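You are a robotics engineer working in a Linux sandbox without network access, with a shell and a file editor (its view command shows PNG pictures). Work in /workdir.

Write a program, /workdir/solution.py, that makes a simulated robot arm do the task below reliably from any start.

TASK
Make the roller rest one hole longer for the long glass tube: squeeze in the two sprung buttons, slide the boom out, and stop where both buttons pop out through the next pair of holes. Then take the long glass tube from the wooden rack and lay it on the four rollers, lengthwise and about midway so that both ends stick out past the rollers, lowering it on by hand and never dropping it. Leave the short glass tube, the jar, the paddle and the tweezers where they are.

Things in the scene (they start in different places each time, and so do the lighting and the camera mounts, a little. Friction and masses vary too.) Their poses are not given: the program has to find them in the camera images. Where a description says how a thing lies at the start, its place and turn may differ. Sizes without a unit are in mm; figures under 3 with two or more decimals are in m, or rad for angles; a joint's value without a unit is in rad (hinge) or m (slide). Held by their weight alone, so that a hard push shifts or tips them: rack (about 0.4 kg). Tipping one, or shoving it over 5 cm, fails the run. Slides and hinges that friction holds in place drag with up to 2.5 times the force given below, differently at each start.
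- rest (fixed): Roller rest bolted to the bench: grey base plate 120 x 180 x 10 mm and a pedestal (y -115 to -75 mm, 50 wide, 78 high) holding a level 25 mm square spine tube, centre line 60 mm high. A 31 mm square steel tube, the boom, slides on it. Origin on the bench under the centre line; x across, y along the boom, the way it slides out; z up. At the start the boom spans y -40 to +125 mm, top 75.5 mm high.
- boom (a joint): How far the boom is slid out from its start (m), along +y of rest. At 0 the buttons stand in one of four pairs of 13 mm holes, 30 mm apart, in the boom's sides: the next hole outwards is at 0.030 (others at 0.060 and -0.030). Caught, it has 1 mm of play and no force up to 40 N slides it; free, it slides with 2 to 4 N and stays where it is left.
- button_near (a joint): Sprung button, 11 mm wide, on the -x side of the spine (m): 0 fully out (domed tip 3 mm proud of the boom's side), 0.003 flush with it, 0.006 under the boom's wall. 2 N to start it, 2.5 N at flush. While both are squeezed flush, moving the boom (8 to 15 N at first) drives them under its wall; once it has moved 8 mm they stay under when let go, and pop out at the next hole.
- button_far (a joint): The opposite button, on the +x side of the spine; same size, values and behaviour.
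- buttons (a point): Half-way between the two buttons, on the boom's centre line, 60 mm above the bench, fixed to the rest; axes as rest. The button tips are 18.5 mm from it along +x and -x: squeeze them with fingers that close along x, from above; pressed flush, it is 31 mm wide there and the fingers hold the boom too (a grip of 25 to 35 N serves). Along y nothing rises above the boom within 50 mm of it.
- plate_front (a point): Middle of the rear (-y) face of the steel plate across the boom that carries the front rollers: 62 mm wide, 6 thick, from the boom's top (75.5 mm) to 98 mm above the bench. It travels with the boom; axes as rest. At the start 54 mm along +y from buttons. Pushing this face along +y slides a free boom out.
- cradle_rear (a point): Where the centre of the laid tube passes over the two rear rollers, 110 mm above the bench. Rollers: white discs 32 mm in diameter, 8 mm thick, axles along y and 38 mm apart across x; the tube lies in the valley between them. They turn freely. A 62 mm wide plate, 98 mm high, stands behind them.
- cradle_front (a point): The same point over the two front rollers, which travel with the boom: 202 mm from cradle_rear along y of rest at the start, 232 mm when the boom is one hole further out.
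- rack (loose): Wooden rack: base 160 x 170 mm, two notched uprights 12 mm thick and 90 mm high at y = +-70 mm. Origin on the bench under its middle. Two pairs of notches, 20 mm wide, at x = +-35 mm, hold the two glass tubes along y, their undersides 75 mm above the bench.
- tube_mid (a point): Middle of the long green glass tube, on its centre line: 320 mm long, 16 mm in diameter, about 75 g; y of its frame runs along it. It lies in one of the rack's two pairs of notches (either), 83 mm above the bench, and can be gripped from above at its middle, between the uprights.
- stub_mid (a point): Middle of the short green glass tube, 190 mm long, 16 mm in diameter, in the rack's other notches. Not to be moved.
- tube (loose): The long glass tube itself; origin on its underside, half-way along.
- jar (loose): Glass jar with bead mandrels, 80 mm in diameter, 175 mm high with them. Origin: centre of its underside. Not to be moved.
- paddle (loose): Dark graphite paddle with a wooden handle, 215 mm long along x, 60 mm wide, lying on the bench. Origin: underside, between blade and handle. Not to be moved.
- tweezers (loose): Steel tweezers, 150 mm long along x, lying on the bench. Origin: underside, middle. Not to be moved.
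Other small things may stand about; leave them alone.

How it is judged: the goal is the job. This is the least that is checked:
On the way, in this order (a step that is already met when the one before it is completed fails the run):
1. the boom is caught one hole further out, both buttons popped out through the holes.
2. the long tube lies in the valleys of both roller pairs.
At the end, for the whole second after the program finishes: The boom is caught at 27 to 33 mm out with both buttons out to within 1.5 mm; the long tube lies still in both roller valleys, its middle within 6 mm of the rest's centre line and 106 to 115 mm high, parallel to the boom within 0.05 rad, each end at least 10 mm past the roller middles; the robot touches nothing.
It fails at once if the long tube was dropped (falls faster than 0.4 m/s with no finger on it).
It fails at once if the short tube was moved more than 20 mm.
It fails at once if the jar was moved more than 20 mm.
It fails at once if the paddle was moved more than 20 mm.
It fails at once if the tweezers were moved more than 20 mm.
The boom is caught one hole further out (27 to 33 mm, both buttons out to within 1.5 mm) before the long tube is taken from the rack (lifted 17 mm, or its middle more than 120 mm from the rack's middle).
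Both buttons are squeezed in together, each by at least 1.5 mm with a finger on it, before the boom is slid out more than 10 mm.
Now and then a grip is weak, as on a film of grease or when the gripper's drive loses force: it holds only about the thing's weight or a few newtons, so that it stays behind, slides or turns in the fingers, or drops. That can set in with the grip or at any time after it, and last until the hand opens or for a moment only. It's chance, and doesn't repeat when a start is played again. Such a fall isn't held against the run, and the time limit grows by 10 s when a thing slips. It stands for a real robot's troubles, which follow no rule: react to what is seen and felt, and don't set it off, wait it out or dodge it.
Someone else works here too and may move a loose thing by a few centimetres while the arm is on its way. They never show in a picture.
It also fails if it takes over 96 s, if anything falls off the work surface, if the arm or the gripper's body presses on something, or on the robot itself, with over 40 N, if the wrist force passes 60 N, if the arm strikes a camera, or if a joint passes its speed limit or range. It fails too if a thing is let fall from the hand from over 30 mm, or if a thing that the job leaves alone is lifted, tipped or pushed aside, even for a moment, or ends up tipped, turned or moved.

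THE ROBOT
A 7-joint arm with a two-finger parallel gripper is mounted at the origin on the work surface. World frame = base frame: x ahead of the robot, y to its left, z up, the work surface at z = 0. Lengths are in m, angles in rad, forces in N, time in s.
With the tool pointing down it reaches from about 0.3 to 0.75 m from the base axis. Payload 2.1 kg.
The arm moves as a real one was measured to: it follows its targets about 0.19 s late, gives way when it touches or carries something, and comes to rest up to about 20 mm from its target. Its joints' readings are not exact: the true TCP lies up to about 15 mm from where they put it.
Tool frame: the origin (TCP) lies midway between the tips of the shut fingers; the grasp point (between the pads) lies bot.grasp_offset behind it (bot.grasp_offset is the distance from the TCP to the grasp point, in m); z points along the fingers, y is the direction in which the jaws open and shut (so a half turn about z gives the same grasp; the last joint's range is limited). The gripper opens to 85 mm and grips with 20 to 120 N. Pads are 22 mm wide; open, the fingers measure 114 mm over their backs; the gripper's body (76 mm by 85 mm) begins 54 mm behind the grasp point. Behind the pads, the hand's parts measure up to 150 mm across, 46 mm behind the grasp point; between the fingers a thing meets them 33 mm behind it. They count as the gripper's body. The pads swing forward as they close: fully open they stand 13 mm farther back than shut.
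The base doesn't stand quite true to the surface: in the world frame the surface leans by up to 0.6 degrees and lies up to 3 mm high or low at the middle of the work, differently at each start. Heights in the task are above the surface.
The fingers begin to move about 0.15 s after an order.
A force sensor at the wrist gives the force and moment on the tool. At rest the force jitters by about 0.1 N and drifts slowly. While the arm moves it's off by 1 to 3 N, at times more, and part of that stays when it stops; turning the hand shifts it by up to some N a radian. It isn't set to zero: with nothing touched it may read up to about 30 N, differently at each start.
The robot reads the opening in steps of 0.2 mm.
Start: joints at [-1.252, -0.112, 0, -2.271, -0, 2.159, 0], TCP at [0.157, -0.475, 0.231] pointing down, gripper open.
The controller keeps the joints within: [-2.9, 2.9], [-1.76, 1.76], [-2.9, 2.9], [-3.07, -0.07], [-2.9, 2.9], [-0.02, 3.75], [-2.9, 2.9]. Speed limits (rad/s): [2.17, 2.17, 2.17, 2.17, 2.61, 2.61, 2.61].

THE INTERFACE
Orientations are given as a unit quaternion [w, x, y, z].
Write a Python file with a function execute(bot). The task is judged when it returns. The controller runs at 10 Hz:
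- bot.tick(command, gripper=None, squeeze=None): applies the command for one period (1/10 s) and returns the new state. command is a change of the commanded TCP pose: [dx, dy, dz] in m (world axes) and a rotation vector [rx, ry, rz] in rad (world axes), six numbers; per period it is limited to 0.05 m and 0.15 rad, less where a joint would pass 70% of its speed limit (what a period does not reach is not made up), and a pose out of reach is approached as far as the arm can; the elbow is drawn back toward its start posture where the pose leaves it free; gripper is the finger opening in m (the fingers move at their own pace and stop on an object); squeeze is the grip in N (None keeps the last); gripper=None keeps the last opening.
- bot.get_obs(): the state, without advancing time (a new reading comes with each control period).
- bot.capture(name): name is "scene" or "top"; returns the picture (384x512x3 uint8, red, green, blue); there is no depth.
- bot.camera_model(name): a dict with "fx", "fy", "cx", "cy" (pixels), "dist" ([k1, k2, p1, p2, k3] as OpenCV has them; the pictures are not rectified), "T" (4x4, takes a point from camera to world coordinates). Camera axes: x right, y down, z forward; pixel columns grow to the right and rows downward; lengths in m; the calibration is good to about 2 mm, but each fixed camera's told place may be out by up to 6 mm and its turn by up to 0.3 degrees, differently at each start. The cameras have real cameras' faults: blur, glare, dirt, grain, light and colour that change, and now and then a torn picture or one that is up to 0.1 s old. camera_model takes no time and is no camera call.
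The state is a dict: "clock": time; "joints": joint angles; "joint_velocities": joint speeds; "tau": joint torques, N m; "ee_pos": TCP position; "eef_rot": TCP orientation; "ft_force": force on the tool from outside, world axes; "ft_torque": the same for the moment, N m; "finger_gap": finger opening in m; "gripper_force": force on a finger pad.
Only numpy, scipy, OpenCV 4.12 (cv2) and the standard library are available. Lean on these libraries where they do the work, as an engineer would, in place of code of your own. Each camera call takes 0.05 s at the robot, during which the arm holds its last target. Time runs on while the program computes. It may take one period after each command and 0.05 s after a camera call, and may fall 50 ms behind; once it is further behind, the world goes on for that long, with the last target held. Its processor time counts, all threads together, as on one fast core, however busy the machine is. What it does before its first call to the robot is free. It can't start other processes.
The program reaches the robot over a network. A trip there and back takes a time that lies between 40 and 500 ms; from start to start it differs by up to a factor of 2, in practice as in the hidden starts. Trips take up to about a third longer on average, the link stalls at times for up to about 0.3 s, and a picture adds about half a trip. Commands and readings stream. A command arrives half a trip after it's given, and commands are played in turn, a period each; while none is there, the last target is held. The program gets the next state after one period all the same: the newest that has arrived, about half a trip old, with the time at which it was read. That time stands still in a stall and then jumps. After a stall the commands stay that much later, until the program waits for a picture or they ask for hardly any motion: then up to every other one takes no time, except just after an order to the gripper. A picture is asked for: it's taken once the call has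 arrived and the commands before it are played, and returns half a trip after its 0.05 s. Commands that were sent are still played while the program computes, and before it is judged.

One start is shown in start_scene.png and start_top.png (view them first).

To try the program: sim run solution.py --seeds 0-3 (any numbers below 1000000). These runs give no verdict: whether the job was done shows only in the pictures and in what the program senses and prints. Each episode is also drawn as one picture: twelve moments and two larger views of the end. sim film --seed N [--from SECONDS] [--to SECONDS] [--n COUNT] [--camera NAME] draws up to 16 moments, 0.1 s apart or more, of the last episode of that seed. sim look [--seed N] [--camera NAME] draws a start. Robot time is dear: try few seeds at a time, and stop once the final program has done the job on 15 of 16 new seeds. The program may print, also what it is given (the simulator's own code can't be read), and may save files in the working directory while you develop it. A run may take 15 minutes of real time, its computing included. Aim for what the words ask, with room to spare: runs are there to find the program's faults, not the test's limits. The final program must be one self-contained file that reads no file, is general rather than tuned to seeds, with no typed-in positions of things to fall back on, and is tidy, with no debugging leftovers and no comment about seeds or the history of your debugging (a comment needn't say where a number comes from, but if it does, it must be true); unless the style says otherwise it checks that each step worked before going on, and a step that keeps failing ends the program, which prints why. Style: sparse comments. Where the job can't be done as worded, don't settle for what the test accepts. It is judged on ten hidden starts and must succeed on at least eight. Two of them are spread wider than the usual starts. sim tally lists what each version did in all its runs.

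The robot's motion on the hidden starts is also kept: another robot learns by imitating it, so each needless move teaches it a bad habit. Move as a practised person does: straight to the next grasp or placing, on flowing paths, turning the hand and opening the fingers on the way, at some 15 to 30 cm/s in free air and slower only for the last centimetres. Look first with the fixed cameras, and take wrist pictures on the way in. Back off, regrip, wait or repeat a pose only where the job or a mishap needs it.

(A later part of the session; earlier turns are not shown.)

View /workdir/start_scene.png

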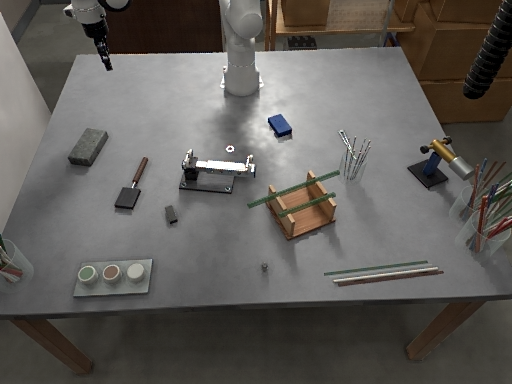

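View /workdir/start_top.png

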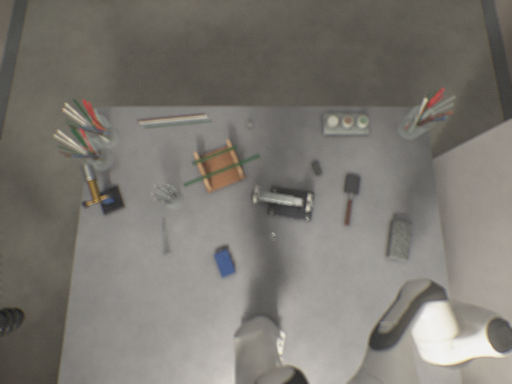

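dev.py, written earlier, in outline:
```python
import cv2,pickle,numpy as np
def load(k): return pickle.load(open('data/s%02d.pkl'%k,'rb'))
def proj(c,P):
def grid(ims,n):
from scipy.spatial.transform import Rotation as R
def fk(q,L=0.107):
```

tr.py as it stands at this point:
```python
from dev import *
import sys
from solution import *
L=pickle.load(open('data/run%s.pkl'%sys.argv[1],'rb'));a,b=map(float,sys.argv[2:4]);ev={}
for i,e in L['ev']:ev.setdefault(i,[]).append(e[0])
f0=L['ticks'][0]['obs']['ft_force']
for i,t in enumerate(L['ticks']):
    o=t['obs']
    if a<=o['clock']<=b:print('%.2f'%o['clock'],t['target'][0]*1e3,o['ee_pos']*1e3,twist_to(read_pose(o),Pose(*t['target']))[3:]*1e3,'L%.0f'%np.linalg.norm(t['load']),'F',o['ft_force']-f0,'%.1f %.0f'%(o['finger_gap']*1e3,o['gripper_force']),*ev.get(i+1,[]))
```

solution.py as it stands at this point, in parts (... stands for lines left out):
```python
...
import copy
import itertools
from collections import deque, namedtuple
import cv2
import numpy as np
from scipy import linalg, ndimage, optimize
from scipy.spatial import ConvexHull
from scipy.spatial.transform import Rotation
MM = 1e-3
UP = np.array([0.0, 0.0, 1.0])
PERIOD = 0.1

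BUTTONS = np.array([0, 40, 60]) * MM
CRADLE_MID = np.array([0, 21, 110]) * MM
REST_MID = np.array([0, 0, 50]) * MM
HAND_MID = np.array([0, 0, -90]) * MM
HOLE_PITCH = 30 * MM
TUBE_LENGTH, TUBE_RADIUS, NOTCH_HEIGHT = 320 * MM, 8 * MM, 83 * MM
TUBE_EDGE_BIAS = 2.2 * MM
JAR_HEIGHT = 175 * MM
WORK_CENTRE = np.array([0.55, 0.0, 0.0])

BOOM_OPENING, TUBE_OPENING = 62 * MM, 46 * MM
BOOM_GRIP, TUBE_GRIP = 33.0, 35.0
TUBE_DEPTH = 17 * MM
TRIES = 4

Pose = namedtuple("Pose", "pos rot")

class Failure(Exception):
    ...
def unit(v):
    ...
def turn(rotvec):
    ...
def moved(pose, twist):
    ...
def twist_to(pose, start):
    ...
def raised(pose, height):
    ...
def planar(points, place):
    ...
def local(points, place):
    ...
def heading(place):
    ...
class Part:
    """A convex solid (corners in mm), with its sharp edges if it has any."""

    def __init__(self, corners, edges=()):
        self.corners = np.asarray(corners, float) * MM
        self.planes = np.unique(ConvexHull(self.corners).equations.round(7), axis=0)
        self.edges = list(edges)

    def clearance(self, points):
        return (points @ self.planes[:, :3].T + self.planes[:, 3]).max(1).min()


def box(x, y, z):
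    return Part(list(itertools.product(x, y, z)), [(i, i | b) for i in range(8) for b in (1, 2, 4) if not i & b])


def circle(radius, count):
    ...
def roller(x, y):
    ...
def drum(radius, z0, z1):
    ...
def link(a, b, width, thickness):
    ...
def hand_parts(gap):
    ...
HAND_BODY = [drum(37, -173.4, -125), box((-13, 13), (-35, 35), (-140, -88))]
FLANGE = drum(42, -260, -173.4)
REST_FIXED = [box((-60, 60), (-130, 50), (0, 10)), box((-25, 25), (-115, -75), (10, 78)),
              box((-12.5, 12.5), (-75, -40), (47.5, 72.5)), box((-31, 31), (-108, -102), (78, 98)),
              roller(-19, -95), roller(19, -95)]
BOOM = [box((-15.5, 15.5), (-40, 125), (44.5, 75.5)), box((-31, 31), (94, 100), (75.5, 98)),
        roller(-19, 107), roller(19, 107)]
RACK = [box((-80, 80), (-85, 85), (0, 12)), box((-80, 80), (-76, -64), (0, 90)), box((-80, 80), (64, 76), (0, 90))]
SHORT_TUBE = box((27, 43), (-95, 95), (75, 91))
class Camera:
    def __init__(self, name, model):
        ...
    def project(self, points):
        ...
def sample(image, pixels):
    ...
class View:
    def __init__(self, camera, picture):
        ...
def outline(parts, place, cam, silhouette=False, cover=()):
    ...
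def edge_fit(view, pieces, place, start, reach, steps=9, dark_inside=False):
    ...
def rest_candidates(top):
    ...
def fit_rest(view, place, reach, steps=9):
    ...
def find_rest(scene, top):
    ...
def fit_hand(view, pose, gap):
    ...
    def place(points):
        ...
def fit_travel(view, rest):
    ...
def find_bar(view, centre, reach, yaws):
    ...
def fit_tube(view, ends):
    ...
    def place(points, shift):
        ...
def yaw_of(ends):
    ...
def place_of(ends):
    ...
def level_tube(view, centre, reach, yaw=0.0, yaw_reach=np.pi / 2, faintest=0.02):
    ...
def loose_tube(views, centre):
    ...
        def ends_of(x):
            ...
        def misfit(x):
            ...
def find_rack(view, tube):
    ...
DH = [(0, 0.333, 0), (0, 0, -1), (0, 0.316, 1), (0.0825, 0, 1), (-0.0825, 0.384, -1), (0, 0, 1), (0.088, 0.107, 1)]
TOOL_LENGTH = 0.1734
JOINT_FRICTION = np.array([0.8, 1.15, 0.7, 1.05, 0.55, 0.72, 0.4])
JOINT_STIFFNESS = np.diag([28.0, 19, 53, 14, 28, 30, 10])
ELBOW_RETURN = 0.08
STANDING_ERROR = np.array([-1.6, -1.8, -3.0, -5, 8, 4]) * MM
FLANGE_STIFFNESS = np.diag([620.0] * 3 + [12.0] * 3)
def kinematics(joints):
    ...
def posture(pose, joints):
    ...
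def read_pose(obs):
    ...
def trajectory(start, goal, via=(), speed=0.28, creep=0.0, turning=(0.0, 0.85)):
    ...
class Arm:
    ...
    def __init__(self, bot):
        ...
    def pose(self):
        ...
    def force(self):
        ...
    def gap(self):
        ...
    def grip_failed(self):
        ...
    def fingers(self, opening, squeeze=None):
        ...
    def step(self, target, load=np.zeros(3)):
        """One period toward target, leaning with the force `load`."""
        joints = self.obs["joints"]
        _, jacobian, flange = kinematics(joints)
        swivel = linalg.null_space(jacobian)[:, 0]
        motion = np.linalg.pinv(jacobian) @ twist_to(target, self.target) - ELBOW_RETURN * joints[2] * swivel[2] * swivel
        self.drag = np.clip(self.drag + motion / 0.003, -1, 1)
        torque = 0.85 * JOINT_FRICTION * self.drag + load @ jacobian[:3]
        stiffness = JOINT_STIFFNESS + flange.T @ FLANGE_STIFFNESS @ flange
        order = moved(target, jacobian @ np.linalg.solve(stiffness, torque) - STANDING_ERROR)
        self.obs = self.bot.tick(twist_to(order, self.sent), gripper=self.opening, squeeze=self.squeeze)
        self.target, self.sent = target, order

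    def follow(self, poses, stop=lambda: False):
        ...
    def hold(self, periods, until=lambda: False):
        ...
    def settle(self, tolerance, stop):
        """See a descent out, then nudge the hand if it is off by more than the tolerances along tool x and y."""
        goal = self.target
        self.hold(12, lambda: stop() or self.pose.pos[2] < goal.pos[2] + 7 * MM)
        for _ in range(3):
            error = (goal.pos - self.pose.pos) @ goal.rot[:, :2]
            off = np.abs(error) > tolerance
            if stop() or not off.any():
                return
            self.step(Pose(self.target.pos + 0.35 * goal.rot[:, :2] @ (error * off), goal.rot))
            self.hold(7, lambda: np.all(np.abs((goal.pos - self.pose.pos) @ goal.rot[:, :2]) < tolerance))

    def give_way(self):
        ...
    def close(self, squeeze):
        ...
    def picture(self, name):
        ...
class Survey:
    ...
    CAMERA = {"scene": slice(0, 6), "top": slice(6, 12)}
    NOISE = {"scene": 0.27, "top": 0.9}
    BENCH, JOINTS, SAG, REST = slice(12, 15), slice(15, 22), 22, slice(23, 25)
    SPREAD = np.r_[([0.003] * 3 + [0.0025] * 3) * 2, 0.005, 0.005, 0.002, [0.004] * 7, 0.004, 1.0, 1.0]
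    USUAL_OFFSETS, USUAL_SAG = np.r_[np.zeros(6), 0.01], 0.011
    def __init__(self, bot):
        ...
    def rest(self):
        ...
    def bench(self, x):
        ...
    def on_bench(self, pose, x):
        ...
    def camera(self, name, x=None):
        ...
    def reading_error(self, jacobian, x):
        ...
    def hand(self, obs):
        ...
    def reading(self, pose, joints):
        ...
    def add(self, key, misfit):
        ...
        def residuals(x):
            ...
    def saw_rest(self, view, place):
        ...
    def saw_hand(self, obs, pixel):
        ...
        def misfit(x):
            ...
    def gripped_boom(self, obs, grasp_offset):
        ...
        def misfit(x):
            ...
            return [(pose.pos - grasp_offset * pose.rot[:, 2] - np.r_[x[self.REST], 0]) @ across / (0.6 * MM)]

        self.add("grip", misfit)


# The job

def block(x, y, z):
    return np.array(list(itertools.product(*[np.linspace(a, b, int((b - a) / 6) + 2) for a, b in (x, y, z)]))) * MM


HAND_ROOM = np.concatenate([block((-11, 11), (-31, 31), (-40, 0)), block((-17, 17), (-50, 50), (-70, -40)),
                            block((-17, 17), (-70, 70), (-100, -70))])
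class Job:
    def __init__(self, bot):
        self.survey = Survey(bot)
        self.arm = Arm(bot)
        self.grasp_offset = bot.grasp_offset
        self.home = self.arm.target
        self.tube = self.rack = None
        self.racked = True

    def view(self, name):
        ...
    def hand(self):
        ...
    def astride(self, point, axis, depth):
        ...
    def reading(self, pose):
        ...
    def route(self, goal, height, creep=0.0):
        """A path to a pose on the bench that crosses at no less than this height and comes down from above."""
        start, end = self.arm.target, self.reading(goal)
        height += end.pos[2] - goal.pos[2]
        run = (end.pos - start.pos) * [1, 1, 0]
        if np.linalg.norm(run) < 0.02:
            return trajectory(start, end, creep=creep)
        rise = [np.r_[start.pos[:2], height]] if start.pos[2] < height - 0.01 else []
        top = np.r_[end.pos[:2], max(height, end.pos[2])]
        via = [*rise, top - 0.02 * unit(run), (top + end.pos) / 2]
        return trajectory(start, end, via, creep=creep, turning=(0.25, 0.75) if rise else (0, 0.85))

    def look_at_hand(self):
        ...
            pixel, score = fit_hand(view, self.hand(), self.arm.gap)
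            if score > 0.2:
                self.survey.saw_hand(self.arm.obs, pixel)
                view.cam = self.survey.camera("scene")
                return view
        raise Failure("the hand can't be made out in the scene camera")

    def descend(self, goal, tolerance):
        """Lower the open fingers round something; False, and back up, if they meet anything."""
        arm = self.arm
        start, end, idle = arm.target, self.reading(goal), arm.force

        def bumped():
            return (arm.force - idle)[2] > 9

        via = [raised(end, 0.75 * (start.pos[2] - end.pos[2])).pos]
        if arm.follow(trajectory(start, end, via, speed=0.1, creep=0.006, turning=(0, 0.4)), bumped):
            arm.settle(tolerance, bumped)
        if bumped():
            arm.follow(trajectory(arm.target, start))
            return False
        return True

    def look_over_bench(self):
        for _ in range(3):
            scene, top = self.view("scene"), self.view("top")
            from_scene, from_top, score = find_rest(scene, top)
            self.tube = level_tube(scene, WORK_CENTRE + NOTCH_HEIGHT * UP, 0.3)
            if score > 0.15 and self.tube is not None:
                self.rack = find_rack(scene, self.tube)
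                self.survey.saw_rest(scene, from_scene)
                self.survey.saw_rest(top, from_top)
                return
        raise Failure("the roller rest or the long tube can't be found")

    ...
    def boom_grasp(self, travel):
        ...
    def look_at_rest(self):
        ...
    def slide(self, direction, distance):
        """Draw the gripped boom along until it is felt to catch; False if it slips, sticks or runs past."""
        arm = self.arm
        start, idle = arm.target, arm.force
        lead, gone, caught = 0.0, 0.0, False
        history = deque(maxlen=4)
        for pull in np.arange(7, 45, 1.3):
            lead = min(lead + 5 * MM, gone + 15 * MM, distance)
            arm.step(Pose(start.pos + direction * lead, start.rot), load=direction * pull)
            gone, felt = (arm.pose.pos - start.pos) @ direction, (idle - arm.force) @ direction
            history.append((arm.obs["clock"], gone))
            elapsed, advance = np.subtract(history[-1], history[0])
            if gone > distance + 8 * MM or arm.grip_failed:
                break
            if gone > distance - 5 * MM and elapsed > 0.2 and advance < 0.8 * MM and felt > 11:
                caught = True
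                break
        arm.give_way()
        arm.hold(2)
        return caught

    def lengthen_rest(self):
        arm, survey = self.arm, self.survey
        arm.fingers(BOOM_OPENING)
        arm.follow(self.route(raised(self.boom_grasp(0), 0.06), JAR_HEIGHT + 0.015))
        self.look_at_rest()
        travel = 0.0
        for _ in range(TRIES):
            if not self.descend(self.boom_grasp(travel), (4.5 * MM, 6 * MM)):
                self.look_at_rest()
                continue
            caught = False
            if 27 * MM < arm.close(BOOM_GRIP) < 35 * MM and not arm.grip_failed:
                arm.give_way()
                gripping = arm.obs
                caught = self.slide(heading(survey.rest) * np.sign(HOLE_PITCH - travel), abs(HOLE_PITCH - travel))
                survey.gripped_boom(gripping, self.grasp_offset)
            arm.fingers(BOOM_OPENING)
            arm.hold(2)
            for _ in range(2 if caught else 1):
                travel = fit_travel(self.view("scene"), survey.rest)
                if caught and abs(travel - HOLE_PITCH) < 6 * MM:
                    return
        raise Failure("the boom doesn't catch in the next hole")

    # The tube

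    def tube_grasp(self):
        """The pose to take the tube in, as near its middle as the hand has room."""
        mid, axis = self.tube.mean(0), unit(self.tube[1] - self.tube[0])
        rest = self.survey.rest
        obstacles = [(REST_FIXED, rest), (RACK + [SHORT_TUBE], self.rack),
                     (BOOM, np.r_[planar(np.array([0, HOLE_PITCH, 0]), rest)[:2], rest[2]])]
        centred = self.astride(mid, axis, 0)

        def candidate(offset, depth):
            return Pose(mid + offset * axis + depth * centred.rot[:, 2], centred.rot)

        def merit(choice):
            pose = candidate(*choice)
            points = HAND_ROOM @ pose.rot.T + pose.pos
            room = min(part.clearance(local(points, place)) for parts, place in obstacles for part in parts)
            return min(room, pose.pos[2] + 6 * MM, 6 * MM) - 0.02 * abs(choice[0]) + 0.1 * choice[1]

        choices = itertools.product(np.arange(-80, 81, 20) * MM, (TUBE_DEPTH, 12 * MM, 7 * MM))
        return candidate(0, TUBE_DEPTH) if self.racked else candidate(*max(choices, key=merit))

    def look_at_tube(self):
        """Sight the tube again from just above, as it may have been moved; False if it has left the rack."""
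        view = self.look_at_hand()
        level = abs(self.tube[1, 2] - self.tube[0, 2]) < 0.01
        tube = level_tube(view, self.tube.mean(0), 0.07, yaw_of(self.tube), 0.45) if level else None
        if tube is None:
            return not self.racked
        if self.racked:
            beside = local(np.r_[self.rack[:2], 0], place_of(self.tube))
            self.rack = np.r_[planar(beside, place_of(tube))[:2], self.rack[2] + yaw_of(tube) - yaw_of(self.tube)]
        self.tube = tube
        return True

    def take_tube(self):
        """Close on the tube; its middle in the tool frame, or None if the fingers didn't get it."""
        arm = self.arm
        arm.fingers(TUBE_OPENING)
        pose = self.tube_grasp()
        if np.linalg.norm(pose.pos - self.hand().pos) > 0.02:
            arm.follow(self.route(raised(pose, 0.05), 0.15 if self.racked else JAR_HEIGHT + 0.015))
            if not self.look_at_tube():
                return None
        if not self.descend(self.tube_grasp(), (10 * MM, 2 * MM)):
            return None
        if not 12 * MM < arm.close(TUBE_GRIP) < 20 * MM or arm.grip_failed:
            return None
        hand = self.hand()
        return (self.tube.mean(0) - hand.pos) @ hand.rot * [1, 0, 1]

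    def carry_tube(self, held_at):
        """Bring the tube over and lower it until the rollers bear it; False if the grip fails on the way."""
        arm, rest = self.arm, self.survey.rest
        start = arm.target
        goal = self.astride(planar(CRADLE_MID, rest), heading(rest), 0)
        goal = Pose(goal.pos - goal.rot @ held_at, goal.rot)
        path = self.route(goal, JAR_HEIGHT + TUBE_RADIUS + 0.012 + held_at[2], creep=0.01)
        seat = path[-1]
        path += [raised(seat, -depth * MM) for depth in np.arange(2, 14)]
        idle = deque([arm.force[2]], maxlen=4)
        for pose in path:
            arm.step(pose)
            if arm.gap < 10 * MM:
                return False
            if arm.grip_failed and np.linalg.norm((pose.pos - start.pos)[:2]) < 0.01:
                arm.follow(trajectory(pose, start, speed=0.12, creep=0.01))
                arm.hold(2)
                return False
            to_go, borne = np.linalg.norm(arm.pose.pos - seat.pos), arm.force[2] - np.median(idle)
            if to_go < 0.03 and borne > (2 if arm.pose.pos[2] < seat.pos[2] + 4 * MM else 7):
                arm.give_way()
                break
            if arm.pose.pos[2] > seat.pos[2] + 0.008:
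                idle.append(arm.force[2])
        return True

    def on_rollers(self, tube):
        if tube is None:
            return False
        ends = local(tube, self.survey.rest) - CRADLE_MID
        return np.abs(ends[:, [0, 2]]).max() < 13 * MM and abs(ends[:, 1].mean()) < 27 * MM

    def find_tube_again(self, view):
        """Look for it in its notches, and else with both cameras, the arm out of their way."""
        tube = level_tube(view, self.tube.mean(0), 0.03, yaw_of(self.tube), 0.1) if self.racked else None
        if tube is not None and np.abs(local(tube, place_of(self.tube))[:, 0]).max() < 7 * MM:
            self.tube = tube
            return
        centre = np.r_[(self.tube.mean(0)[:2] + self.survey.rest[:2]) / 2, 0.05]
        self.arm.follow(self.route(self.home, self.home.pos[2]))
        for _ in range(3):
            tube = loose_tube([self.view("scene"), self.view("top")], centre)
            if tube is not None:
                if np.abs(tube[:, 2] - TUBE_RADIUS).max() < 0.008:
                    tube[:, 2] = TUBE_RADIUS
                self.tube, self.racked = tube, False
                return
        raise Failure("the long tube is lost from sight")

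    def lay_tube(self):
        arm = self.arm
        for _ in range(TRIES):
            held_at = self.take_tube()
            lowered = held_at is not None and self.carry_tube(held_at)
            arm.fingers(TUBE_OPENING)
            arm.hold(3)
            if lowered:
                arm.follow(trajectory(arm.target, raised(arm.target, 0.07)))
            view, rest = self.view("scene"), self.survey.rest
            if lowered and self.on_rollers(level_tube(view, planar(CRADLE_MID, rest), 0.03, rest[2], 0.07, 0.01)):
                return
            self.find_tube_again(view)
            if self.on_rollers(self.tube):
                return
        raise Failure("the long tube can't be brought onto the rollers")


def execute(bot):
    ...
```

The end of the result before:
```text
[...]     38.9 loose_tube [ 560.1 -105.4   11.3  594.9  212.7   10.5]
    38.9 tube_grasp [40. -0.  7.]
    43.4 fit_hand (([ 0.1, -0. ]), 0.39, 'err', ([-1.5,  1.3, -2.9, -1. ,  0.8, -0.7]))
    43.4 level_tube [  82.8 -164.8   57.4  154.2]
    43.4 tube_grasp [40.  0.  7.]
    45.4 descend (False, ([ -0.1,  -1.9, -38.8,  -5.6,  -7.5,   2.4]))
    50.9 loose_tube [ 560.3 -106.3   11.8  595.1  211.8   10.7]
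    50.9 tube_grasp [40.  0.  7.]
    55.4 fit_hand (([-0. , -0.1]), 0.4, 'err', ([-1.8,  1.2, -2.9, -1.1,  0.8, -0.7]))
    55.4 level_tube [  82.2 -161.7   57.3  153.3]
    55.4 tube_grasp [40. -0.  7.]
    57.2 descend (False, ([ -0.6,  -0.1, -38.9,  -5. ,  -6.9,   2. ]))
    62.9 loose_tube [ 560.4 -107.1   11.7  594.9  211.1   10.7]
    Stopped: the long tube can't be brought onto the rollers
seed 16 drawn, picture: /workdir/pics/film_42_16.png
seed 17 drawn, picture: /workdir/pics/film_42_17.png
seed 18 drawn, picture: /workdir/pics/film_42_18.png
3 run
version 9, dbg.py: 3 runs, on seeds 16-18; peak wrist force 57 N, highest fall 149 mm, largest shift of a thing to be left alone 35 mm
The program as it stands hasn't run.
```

```bash
cd /workdir; python3 - <<'E'
from dev import *
ims=[]
for s in(16,17,18):
    L=pickle.load(open('data/run%s.pkl'%s,'rb'));S=L['shots'];i=[i for i,sh in enumerate(S) if sh['name']=='top'][1]
    for sh in (S[0],S[i-1],S[i],S[i+1]):
        u,v=proj(L['cam'][sh['name']],[L['rest'][0]+.08,L['rest'][1]*.7,.05]).astype(int)
        ims.append(cv2.resize(sh['im'][v-60:v+60,u-80:u+80,::-1],None,fx=3,fy=3,interpolation=cv2.INTER_CUBIC))
cv2.imwrite('pics/z.png',grid(ims,4))
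E
python3 tr.py 16 6.8 14.5; python3 tr.py 16 42 44.5
```

View /workdir/pics/z.png

```text
6.83 [440.6  78.5  49.3] [441.4  79.9  49. ] [ 0.8 -2.   2.9] L0 F [-1.8 -0.1  0.2] 30.7 36
6.92 [440.6  78.5  49.3] [441.4  79.9  49. ] [ 0.2 -2.   3. ] L0 F [-1.4 -0.   0.2] 30.7 36 close gap 30.7 F 36
6.97 [441.7  84.9  49. ] [441.4  79.9  49. ] [-0.2 -0.1  0. ] L7 F [-1.5 -0.1 -0. ] 30.7 36
7.07 [442.   89.9  49. ] [441.4  79.9  49. ] [-0.5 -0.1  0.1] L8 F [-1.5  0.1 -0.4] 30.7 36
7.17 [442.4  94.9  49. ] [441.4  79.9  49. ] [-0.8 -0.1  0.2] L10 F [-1.1  0.1 -0.7] 30.7 36
7.30 [442.4  94.9  49. ] [441.4  80.   49. ] [-1.1 -0.1  0.1] L11 F [-0.8 -1.3 -0.4] 30.7 36
7.41 [442.4  95.   49. ] [441.5  80.9  49.1] [-1.1 -0.4  0.4] L12 F [-1.1 -6.8 -3. ] 30.7 36
7.53 [442.4  95.9  49. ] [441.8  84.1  49.1] [ 0.1 -0.7  1.1] L14 F [-4.6 -9.5  1.7] 30.7 35
7.62 [442.7  99.1  49. ] [442.   88.   49.1] [ 1.  -1.2  1.1] L15 F [-3.2 -5.2 -0.4] 30.7 35
7.72 [442.9 103.   49. ] [442.6  98.   49.1] [ 7.  -1.5  3.5] L16 F [-2.5 -4.  -0.4] 30.7 33
7.82 [443.3 107.9  49. ] [443.  104.9  49.1] [10.7 -1.9  6.2] L17 F [-3.7 -3.5 -0.2] 30.7 32
7.91 [443.4 109.8  49. ] [443.4 110.9  49. ] [14.4 -2.   6.9] L19 F [-3.8 -1.5  0.2] 30.7 33
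7.94 [443.4 109.8  49. ] [443.5 112.5  49.1] [14.8 -2.3  6.3] L20 F [ -3.9 -15.8   3.2] 30.7 33
8.12 [443.4 109.8  49. ] [445.  121.4  48.9] [18.4 -2.8  7.3] L21 F [-3.  -1.1 -0.3] 33.0 1
8.20 [445.  121.4  48.9] [445.4 127.8  48.8] [ 1.9 -0.7  1.5] L0 F [-2.6 -1.3  0.2] 33.0 1
8.32 [445.  121.4  48.9] [446.  137.   48.8] [ 5.5 -1.7  3.4] L0 F [-3.1 -0.1 -0.1] 33.0 1 slide
8.40 [445.  121.4  48.9] [446.3 141.1  48.9] [ 7.9 -2.   6. ] L0 F [-3.4 -0.6  0.1] 33.0 1
8.49 [445.  121.4  48.9] [446.4 143.1  48.9] [ 9.4 -1.9  6.4] L0 F [-3.5 -0.9 -0.3] 33.0 1 fit_travel
9.20 [444.5 117.3  49. ] [448.1 122.6  46.8] [5.9 7.7 0.6] L0 F [-1.5  0.2 -0.3] 62.0 0
9.30 [443.7 109.4  49.3] [447.9 123.3  46.8] [16.6  5.3  8.1] L0 F [-1.4  0.4  0.2] 62.0 0
9.39 [443.2 104.2  49.5] [447.8 123.6  46.8] [16.6  5.3  8.8] L0 F [-1.4  0.4  0.1] 62.0 0
9.49 [442.8 100.8  49.7] [447.9 123.3  46.7] [16.3  5.3  8.3] L0 F [-1.6  0.5  0.1] 62.0 0
9.57 [442.5  98.1  49.8] [448.5 121.2  46.8] [13.1  4.3  8. ] L0 F [-1.4  0.7  0. ] 62.0 0
9.70 [442.5  98.1  49.8] [448.2 114.4  47.3] [5.2 2.7 2.5] L0 F [-2.   0.5 -0.1] 62.0 0
9.78 [442.2  92.3  49.8] [446.9 109.5  47.9] [ 2.9  2.8 -2.7] L0 F [-1.3  0.  -0.1] 62.0 0
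9.90 [442.2  92.3  49.8] [445.5 104.1  49.1] [ 0.5  2.  -4.5] L0 F [-1.5 -0.1  0.2] 62.0 0
9.99 [442.2  92.3  49.8] [444.8 101.4  49.9] [-0.7  1.2 -4.6] L0 F [-1.5  0.2 -0.2] 62.0 0 descend
10.08 [442.2  92.3  49.8] [444.4  99.6  50.4] [-1.5  0.7 -4.7] L0 F [-1.6  0.4 -0.2] 62.0 0
10.20 [442.2  92.3  49.8] [444.   96.6  50.6] [-2.6  0.9 -3.2] L0 F [-1.7  0.5 -0.2] 62.0 0
10.31 [442.2  92.3  49.8] [443.9  93.2  50.5] [-3.7  1.4 -3.1] L0 F [-1.7 -0.  -0. ] 62.0 0
10.35 [442.2  92.3  49.8] [443.9  92.5  50.5] [-4.   1.5 -3.2] L0 F [-1.6  0.2 -0.1] 62.0 0
10.51 [442.2  92.3  49.8] [443.7  92.1  50.4] [-4.5  1.6 -2.7] L0 F [-1.5  0.3 -0.2] 53.8 0
10.61 [442.2  92.3  49.8] [443.7  92.5  50.4] [-4.8  1.5 -1.6] L0 F [-1.6  0.4 -0.1] 38.7 0
10.69 [442.2  92.3  49.8] [441.9  93.1  50.6] [-5.2  3.6  1.6] L0 F [  8.1  -1.7 -19.9] 30.7 35
10.78 [442.2  92.3  49.8] [442.1  93.1  50.5] [-4.8  1.   2.9] L0 F [ 0.   0.7 -3.5] 30.7 36 close gap 30.7 F 36
10.87 [442.5  98.1  50.5] [442.1  93.1  50.5] [-0.2 -0.   0.1] L7 F [-0.2  0.8 -2.9] 30.7 36
10.94 [442.7 101.6  50.5] [442.1  93.1  50.5] [-0.4 -0.   0. ] L8 F [-0.2  0.9 -2.2] 30.7 36
11.10 [442.7 101.6  50.5] [442.1  93.1  50.4] [-0.5  0.  -0. ] L10 F [-0.4  0.5 -1.2] 30.7 36
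11.18 [442.7 101.6  50.5] [442.1  93.1  50.4] [-0.5  0.  -0. ] L11 F [-0.5  0.  -0.6] 30.7 36
11.26 [442.7 101.6  50.5] [442.1  93.6  50.5] [-0.7 -0.2  1.1] L12 F [ 0.4 -2.9 -4.3] 30.7 35
11.36 [442.7 101.6  50.5] [442.4  95.7  50.5] [-0.9 -0.8 -0.4] L14 F [-5.4 -8.9  4. ] 30.7 37
11.50 [442.7 101.6  50.5] [442.4  95.7  50.5] [-1.4 -0.8  0.1] L15 F [ -5.8 -10.7   4.2] 30.7 37
11.59 [442.7 101.6  50.5] [442.4  95.7  50.5] [-1.6 -0.9  0.2] L16 F [ -5.6 -11.3   4.2] 30.7 37
11.63 [442.7 101.6  50.5] [442.4  95.8  50.5] [-1.7 -0.9  0.3] L17 F [ -5.7 -11.9   4.5] 30.7 37
11.80 [442.7 101.6  50.5] [442.5  95.8  50.5] [-1.9 -1.   0.5] L19 F [ -5.8 -13.4   4.3] 30.7 37
11.87 [442.7 101.6  50.5] [442.5  95.9  50.5] [-1.9 -1.   0.4] L20 F [ -5.8 -14.2   4.4] 30.7 37
12.01 [442.7 101.6  50.5] [442.5  96.   50.5] [-1.9 -1.  -0.1] L21 F [ -6.2 -15.7   4.2] 30.7 37
12.11 [442.7 101.6  50.5] [442.5  96.   50.5] [-1.8 -1.1 -0.4] L23 F [ -6.3 -16.6   4.4] 30.7 37
12.21 [442.7 101.6  50.5] [442.5  96.1  50.5] [-1.8 -1.1 -0.8] L24 F [ -6.3 -17.5   4.5] 30.7 38
12.29 [442.7 101.6  50.5] [442.5  96.1  50.6] [-1.8 -1.1 -1. ] L25 F [ -6.6 -18.3   4.4] 30.7 38
12.41 [442.7 101.6  50.5] [442.5  96.2  50.6] [-1.5 -1.1 -0.9] L27 F [ -7.  -19.4   4.4] 30.7 38
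12.50 [442.7 101.6  50.5] [442.5  96.2  50.6] [-1.  -1.  -0.7] L28 F [ -7.1 -20.2   4.2] 30.7 38
12.57 [442.7 101.6  50.5] [442.6  96.3  50.6] [-0.7 -0.9 -0.7] L29 F [ -7.1 -21.    4.1] 30.7 38
12.67 [442.7 101.6  50.5] [442.6  96.3  50.6] [-0.4 -0.9 -0.8] L30 F [ -7.4 -21.7   4.3] 30.7 38
12.77 [442.7 101.6  50.5] [442.6  96.4  50.6] [-0.2 -0.9 -0.8] L32 F [ -7.3 -22.8   4. ] 30.7 38
12.91 [442.7 101.6  50.5] [442.6  96.4  50.6] [ 0.1 -0.8 -0.9] L33 F [ -7.7 -23.7   4. ] 30.7 38
12.99 [442.7 101.6  50.5] [442.6  96.5  50.6] [ 0.3 -0.8 -0.9] L34 F [ -7.6 -24.5   4.1] 30.7 38
13.11 [442.7 101.6  50.5] [442.6  96.6  50.6] [ 0.6 -0.8 -1. ] L36 F [ -7.9 -25.6   3.9] 30.7 38
13.19 [442.7 101.6  50.5] [442.6  96.6  50.6] [ 0.8 -0.7 -1.1] L37 F [ -8.3 -26.6   4.1] 30.7 38
13.29 [442.7 101.6  50.5] [442.6  96.6  50.6] [ 1.  -0.7 -1.2] L38 F [ -8.2 -27.    3.8] 30.7 38
13.38 [442.6  96.6  50.6] [442.6  96.7  50.7] [ 0.2  0.  -0.1] L0 F [ -8.3 -27.9   3.7] 30.7 38
13.48 [442.6  96.6  50.6] [442.7  96.7  50.7] [ 0.4  0.  -0.1] L0 F [ -8.5 -28.6   3.6] 30.7 39 slide
13.61 [442.6  96.6  50.6] [442.7  96.8  50.7] [ 0.7  0.1 -0.2] L0 F [ -8.7 -29.9   3.5] 30.7 39
13.70 [442.6  96.6  50.6] [442.7  96.8  50.7] [ 0.8  0.1 -0.3] L0 F [ -9.  -30.7   3.6] 30.7 39 fit_travel tube_grasp
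14.30 [442.6  96.6  55. ] [448.7 116.   53.6] [ 0.7 -8.7 24.9] L0 F [-1.5  0.8 -0.2] 62.0 0
14.36 [442.6  96.6  65.2] [448.8 116.3  53.5] [ 0.7 -8.6 25.5] L0 F [-1.7  0.5  0.2] 62.0 0
42.31 [465.8  14.   56.6] [473.1  34.6  81.1] [-11.1  -8.9  -1.8] L0 F [-7.1  0.2 18.4] 45.9 9
42.41 [466.1  10.7  48.5] [473.1  34.6  81.1] [  5.2  -9.7 -17.4] L0 F [-7.   0.1 18.5] 45.9 9
42.49 [466.4   8.4  39.3] [473.1  34.6  81.1] [ 13.3 -10.1 -25.3] L0 F [-7.2  0.2 18.5] 45.9 9
42.57 [466.5   7.4  29.9] [473.1  34.6  81.1] [ 13.3 -10.  -25.4] L0 F [-7.1  0.9 18.8] 45.9 9
42.71 [466.5   7.1  21.8] [473.   34.6  80.9] [  9.6 -10.2 -20.9] L0 F [-8.7  3.8 26.3] 46.1 13
42.77 [466.5   7.   16.9] [473.   34.7  81. ] [  3.4 -10.9 -16.8] L0 F [-9.4  2.9 27.3] 46.1 14
42.90 [466.5   7.   13.6] [473.1  34.9  80.8] [-11.5 -12.6  -9.7] L0 F [-13.5   4.8  38.2] 46.1 19
43.01 [466.4   7.7  17.5] [473.2  34.9  80.8] [-20.3 -13.7  -6.5] L0 F [-16.4   5.8  45.4] 46.1 23
43.06 [466.3   9.5  26.8] [473.2  34.9  80.7] [-29.2 -13.9   0.1] L0 F [-17.4   6.3  48.7] 46.1 24
43.12 [466.   11.9  40.1] [473.2  35.   80.7] [-45.  -13.9  13.1] L0 F [-18.3   6.4  51.2] 46.1 26
43.29 [465.8  13.8  50.5] [473.1  35.   80.8] [-54.7 -15.6  20.3] L0 F [-17.2   6.1  50.1] 46.1 25
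43.39 [465.7  15.1  57.2] [473.   35.1  80.9] [-55.  -15.7  20.3] L0 F [-13.1   4.7  42.8] 46.1 21
43.50 [465.6  15.6  60.2] [473.   35.2  81. ] [-49.1 -15.2  17.7] L0 F [-10.2   0.9  33.5] 46.1 17 descend
43.61 [465.6  15.6  60.2] [473.   35.   81.1] [-33.7 -13.5  11.3] L0 F [-7.2  0.3 24.7] 46.1 12
43.70 [465.6  15.6  60.2] [473.   34.9  81.2] [-22.1 -12.4   5.8] L0 F [-5.8 -0.4 19.1] 46.1 10
43.80 [465.6  15.6  60.2] [473.   34.8  81.3] [-16.  -12.    2.5] L0 F [-5.5 -0.8 15.9] 46.1 8
44.36 [465.6  15.6  64.5] [473.1  34.7  81.3] [-10.1 -11.6  -1.5] L0 F [-5.2 -0.2 14.6] 46.1 7
44.49 [465.6  15.6  74.7] [473.1  34.7  81.3] [-10.1 -11.6  -1.5] L0 F [-5.1 -0.1 14.7] 46.1 7
```

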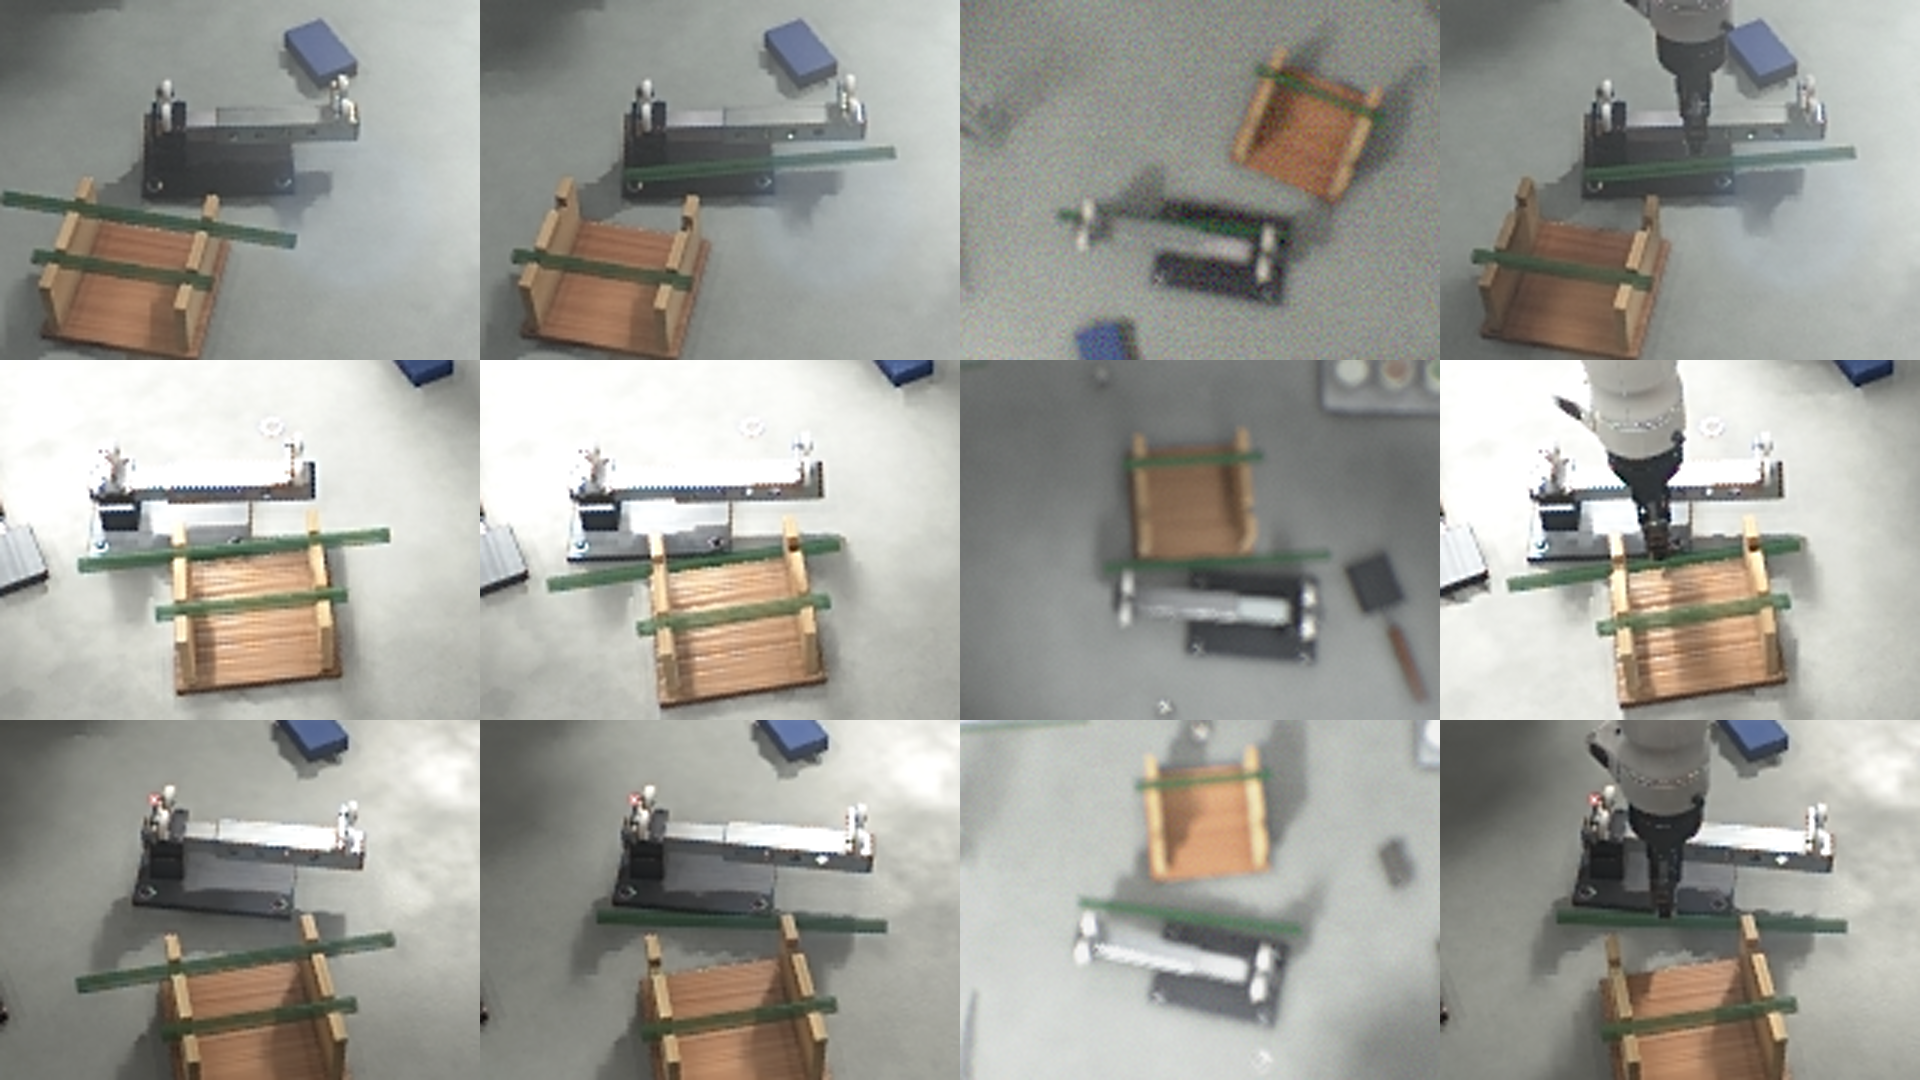

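```bash
cd /workdir; python3 - <<'E'
s=open('p1.py').read()
s=s.replace('''
    def clearance(self, points):
        return (points @ self.planes[:, :3].T + self.planes[:, 3]).max(1).min()
''','''
    def contains(self, points):
        return (points @ self.planes[:, :3].T + self.planes[:, 3]).max(-1) < 1.5 * MM
''')
s=s.replace("BOOM_OPENING, TUBE_OPENING = 62 * MM, 46 * MM","BOOM_OPENING, TUBE_OPENING, TIGHT_OPENING = 62 * MM, 46 * MM, 32 * MM")
s=s.replace('''

# Vision
''','''

def hand_skin(gap):
    """Points on the gripper's surface, in the tool frame."""
    grid = np.stack(np.mgrid[-40:41:4, -80:81:4, -140:1:4], -1) * MM
    solid = np.any([part.contains(grid) for part in hand_parts(gap)], 0)
    return grid[solid & ~ndimage.binary_erosion(solid)]


HAND_SKIN = hand_skin(TIGHT_OPENING)


class Relief:
    """Height map of (parts, place) pairs on the bench, widened a little."""

    CELL, ORIGIN = 2 * MM, np.array([0.0, -0.7])

    def __init__(self, things):
        self.heights = np.zeros((700, 550), np.float32)
        solids = [planar(part.corners, place) for parts, place in things for part in parts]
        for corners in sorted(solids, key=lambda c: c[:, 2].max()):
            cv2.fillConvexPoly(self.heights, cv2.convexHull(self.cells(corners)), corners[:, 2].max())
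        self.heights = cv2.dilate(self.heights, np.ones((3, 3), np.uint8))

    def cells(self, points):
        return np.rint((points[:, :2] - self.ORIGIN) / self.CELL).astype(np.int32)

    def room(self, points):
        """How far the points could all be lowered; negative if one is in or under something."""
        x, y = np.clip(self.cells(points), 0, np.array(self.heights.shape[::-1]) - 1).T
        return (points[:, 2] - self.heights[y, x]).min()

    def hand_room(self, pose):
        return self.room(HAND_SKIN @ pose.rot.T + pose.pos)


# Vision
''')
s+='''

def refit_rack(view, place):
    pieces = outline(RACK + [SHORT_TUBE], lambda p: planar(p, place), view.cam)
    return edge_fit(view, pieces, planar, place, (0.025, 0.025, 0.15), 13)[0]
'''
open('p1.py','w').write(s)

s=open('p2.py').read()
s=s.replace('''        self.obs = self.bot.tick(twist_to(order, self.sent), gripper=self.opening, squeeze=self.squeeze)
        self.target, self.sent = target, order
''','''        # The controller forgets what it clips, so clip here and send the remainder later.
        change = twist_to(order, self.sent)
        change /= max(1, np.linalg.norm(change[:3]) / 0.045, np.linalg.norm(change[3:]) / 0.13,
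                      np.abs(inverse @ change).max() / 0.125)
        self.obs = self.bot.tick(change, gripper=self.opening, squeeze=self.squeeze)
        self.target, self.sent = target, moved(self.sent, change)
''').replace('''        motion = np.linalg.pinv(jacobian) @''','''        inverse = np.linalg.pinv(jacobian)
        motion = inverse @''')
s=s.replace("self.hold(12, lambda: stop() or self.pose.pos[2] < goal.pos[2] + 7 * MM)","self.hold(12, lambda: stop() or np.linalg.norm(self.pose.pos - goal.pos) < 7.5 * MM)")
open('p2.py','w').write(s)

s=open('p3.py').read()
a=s.index("def block(");b=s.index("class Job")
s=s[:a]+s[b:]
s=s.replace("        self.racked = True\n","        self.racked = True\n        self.blocked = []\n")
s=s.replace('''        if np.linalg.norm(run) < 0.02:
            return trajectory(start, end, creep=creep)
''','').replace("top - 0.02 * unit(run)","top - min(0.02, np.linalg.norm(run) / 3) * unit(run)")
s=s.replace("def descend(self, goal, tolerance):","def descend(self, goal, tolerance, speed=0.1):").replace("via, speed=0.1, creep=0.006","via, speed, creep=0.006")
s=s.replace('''            arm.hold(2)
            for _ in range(2 if caught else 1):
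''','''            arm.hold(2)
            if not caught:
                # Slipping fingers end up hiding the boom's front from the camera.
                arm.follow(trajectory(arm.target, self.reading(self.boom_grasp(0))))
                arm.hold(2)
            for _ in range(2 if caught else 1):
''')
a=s.index("    def tube_grasp");b=s.index("    def look_at_tube")
s=s[:a]+'''    def relief(self):
        rest = self.survey.rest
        boom = rest + HOLE_PITCH * heading(rest)
        return Relief([(REST_FIXED, rest), (BOOM, boom), (RACK + [SHORT_TUBE], self.rack)])

    def tube_grasp(self):
        """At the tube's middle; on a fallen tube, as near to that and as upright as the hand has room."""
        mid, axis = self.tube.mean(0), unit(self.tube[1] - self.tube[0])
        plain = self.astride(mid, axis, TUBE_DEPTH)
        if self.racked:
            return plain
        relief = self.relief()
        choices = itertools.product(np.arange(-145, 146, 10) * MM, (0, -0.15, 0.15, -0.35, 0.35), (16, 11, 7, 4))
        for offset, roll, depth in sorted(choices, key=lambda c: abs(c[0]) + 0.3 * abs(c[1]) + 0.08 / c[2] ** 0.5 * 3):
            rot = turn(axis * roll) @ plain.rot
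            pose = Pose(mid + offset * axis + depth * MM * rot[:, 2], rot)
            tried = any(np.linalg.norm(pose.pos - spot) < 0.02 for spot in self.blocked)
            if not tried and relief.hand_room(pose) > 0:
                return pose
        raise Failure("the long tube has fallen where the fingers have no room")

'''+s[b:]
a=s.index("    def take_tube");b=s.index("        seat = path[-1]")
s=s[:a]+'''    def take_tube(self):
        """Close on the tube; its middle in the tool frame, or None if the fingers didn't get it."""
        arm = self.arm
        arm.fingers(TUBE_OPENING if self.racked else TIGHT_OPENING)
        pose = self.tube_grasp()
        if np.linalg.norm(pose.pos - self.hand().pos) > 0.02:
            hover = raised(pose, max(0.05, 0.115 - pose.pos[2]))
            arm.follow(self.route(hover, 0.15 if self.racked else JAR_HEIGHT + 0.015))
            if not self.look_at_tube():
                return None
            pose = self.tube_grasp()
        if not self.descend(pose, (10 * MM, 2 * MM), 0.1 if self.racked else 0.04):
            self.blocked.append(pose.pos)
            return None
        if not 12 * MM < arm.close(TUBE_GRIP if self.racked else 2 * TUBE_GRIP) < 20 * MM or arm.grip_failed:
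            return None
        hand = self.hand()
        return (self.tube.mean(0) - hand.pos) @ hand.rot * [1, 0, 1]

    def free_tube(self):
        """Lift a fallen tube slowly, first sideways if it lies under something."""
        arm, relief, hand = self.arm, self.relief(), self.hand()
        across = unit(np.cross(self.tube[1] - self.tube[0], UP))
        flanks = np.concatenate([np.linspace(*self.tube, 80) + side * TUBE_RADIUS * across for side in (-1, 1)])
        shifts = [d * across + 0.01 * UP for d in sorted(np.arange(-0.06, 0.061, 0.005), key=abs)]
        shift = next((s for s in shifts if relief.room(flanks + s) > 0
                      and relief.hand_room(Pose(hand.pos + s, hand.rot)) > 0), shifts[0])
        aside = Pose(arm.target.pos + shift, arm.target.rot)
        clear = raised(aside, max(0.12 - self.tube[:, 2].min(), 0.02))
        arm.follow(trajectory(arm.target, aside, speed=0.04) + trajectory(aside, clear, speed=0.08))

    def laying_pose(self, held_at):
        """The hand's pose that seats the tube, as near midway as leaves the fingers clear of the rollers."""
        rest, relief = self.survey.rest, self.relief()
        seat = self.astride(planar(CRADLE_MID, rest), heading(rest), 0)
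        poses = [Pose(seat.pos - seat.rot @ held_at + shift * heading(rest), seat.rot)
                 for shift in sorted(np.arange(-22, 23, 2) * MM, key=abs)]
        return next((pose for pose in poses if min(relief.hand_room(Pose(pose.pos + d * heading(rest), pose.rot))
                                                   for d in (-4 * MM, 4 * MM)) > 0), poses[0])

    def carry_tube(self, held_at):
        """Bring the tube over and lower it until the rollers bear it; False if the grip fails on the way."""
        arm = self.arm
        if not self.racked:
            self.free_tube()
        start = arm.target
        path = self.route(self.laying_pose(held_at), JAR_HEIGHT + TUBE_RADIUS + 0.012 + held_at[2], creep=0.01)
'''+s[b:]
s=s.replace("if arm.grip_failed and np.linalg.norm((pose","if arm.grip_failed and self.racked and np.linalg.norm((pose")
s=s.replace('''            tube = loose_tube([self.view("scene"), self.view("top")], centre)
            if tube is not None:
                if np.abs(tube[:, 2] - TUBE_RADIUS).max() < 0.008:
                    tube[:, 2] = TUBE_RADIUS
                self.tube, self.racked = tube, False
''','''            scene, top = self.view("scene"), self.view("top")
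            tube = loose_tube([scene, top], centre)
            if tube is not None:
                lying_at = min(LYING_HEIGHTS, key=lambda z: abs(tube[:, 2].mean() - z))
                if np.abs(tube[:, 2] - lying_at).max() < 9 * MM:
                    tube[:, 2] = lying_at
                self.tube, self.racked, self.rack = tube, False, refit_rack(scene, self.rack)
''')
s=s.replace("""            arm.fingers(TUBE_OPENING)
            arm.hold(3)""","""            arm.fingers(TUBE_OPENING if self.racked else TIGHT_OPENING)
            arm.hold(3)""").replace("abs(c[0]) + 0.3 * abs(c[1]) + 0.08 / c[2] ** 0.5 * 3","abs(c[0]) + 0.3 * abs(c[1]) + 0.6 / c[2]")
s=s.replace("abs(ends[:, 1].mean()) < 27 * MM","abs(ends[:, 1].mean()) < 30 * MM")
open('p3.py','w').write(s)
s=open('p1.py').read()
s=s.replace("TUBE_EDGE_BIAS = ","LYING_HEIGHTS = (TUBE_RADIUS, TUBE_RADIUS + 10 * MM, NOTCH_HEIGHT)\nTUBE_EDGE_BIAS = ");open('p1.py','w').write(s)
E
cat p1.py p2.py p3.py > solution.py
cat > t11.py <<'E'
from dev import *
from solution import *
import time
class B:
    grasp_offset=.0187
    def __init__(s,L):s.L=L
    def camera_model(s,n):return s.L['cam'][n]
    def get_obs(s):return s.L['ticks'][0]['obs']
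ims=[];print(len(HAND_SKIN))
for k in(16,17,18):
    L=pickle.load(open('data/run%s.pkl'%k,'rb'));j=Job(B(L));S=L['shots'];i=[i for i,sh in enumerate(S) if sh['name']=='top'][1];j.survey.x=S[i]['x'];j.survey.rest_yaw=S[i]['rest'][2]
    V=[View(j.survey.camera(sh['name']),sh['im']) for sh in S]
    j.tube=level_tube(V[0],WORK_CENTRE+.083*UP,.3);r0=j.rack=find_rack(V[0],j.tube);j.rack=refit_rack(V[i-1],j.rack)
    j.tube=loose_tube([V[i-1],V[i]],j.tube.mean(0)*[1,1,.6]);j.tube[:,2]=.018 if k==16 else .008;j.racked=False
    t=time.process_time();p=j.tube_grasp();print(k,(j.rack-r0)*1e3,(p.pos-j.tube.mean(0))@p.rot*1e3,p.rot[:,2]*100,time.process_time()-t)
    t=time.process_time();q=j.laying_pose((j.tube.mean(0)-p.pos)@p.rot);print(local(q.pos,j.survey.rest)*1e3,time.process_time()-t)
    c=V[i-1].cam;pl=lambda x:x@p.rot.T+p.pos
    ims.append(over(c,S[i-1]['im'],np.concatenate([planar(outline(RACK+[SHORT_TUBE],lambda x:planar(x,j.rack),c),j.rack),pl(outline(hand_parts(.032),pl,c,True))]),j.tube.mean(0)+[.03,0,0],160,150,4))
cv2.imwrite('pics/z.png',grid(ims,3))
E
python3 t11.py
```

View /workdir/pics/z.png

```text
2504
16 [-1.  -3.4 -1.7] [-145.   -0.   16.] [   0.    0. -100.] 0.04128918500000012
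[  0. 166.  94.] 0.003070141000000026
17 [13.  11.3 42.9] [145.   0.   7.] [   0.    0. -100.] 0.03942380599999984
[  -0. -124.  103.] 0.0026898909999997223
18 [ 0.6  7.8 -5. ] [-75.  -0.   4.] [-14.9   1.6 -98.9] 0.06225128099999999
[ -0.  96. 106.] 0.002942420999999751
```

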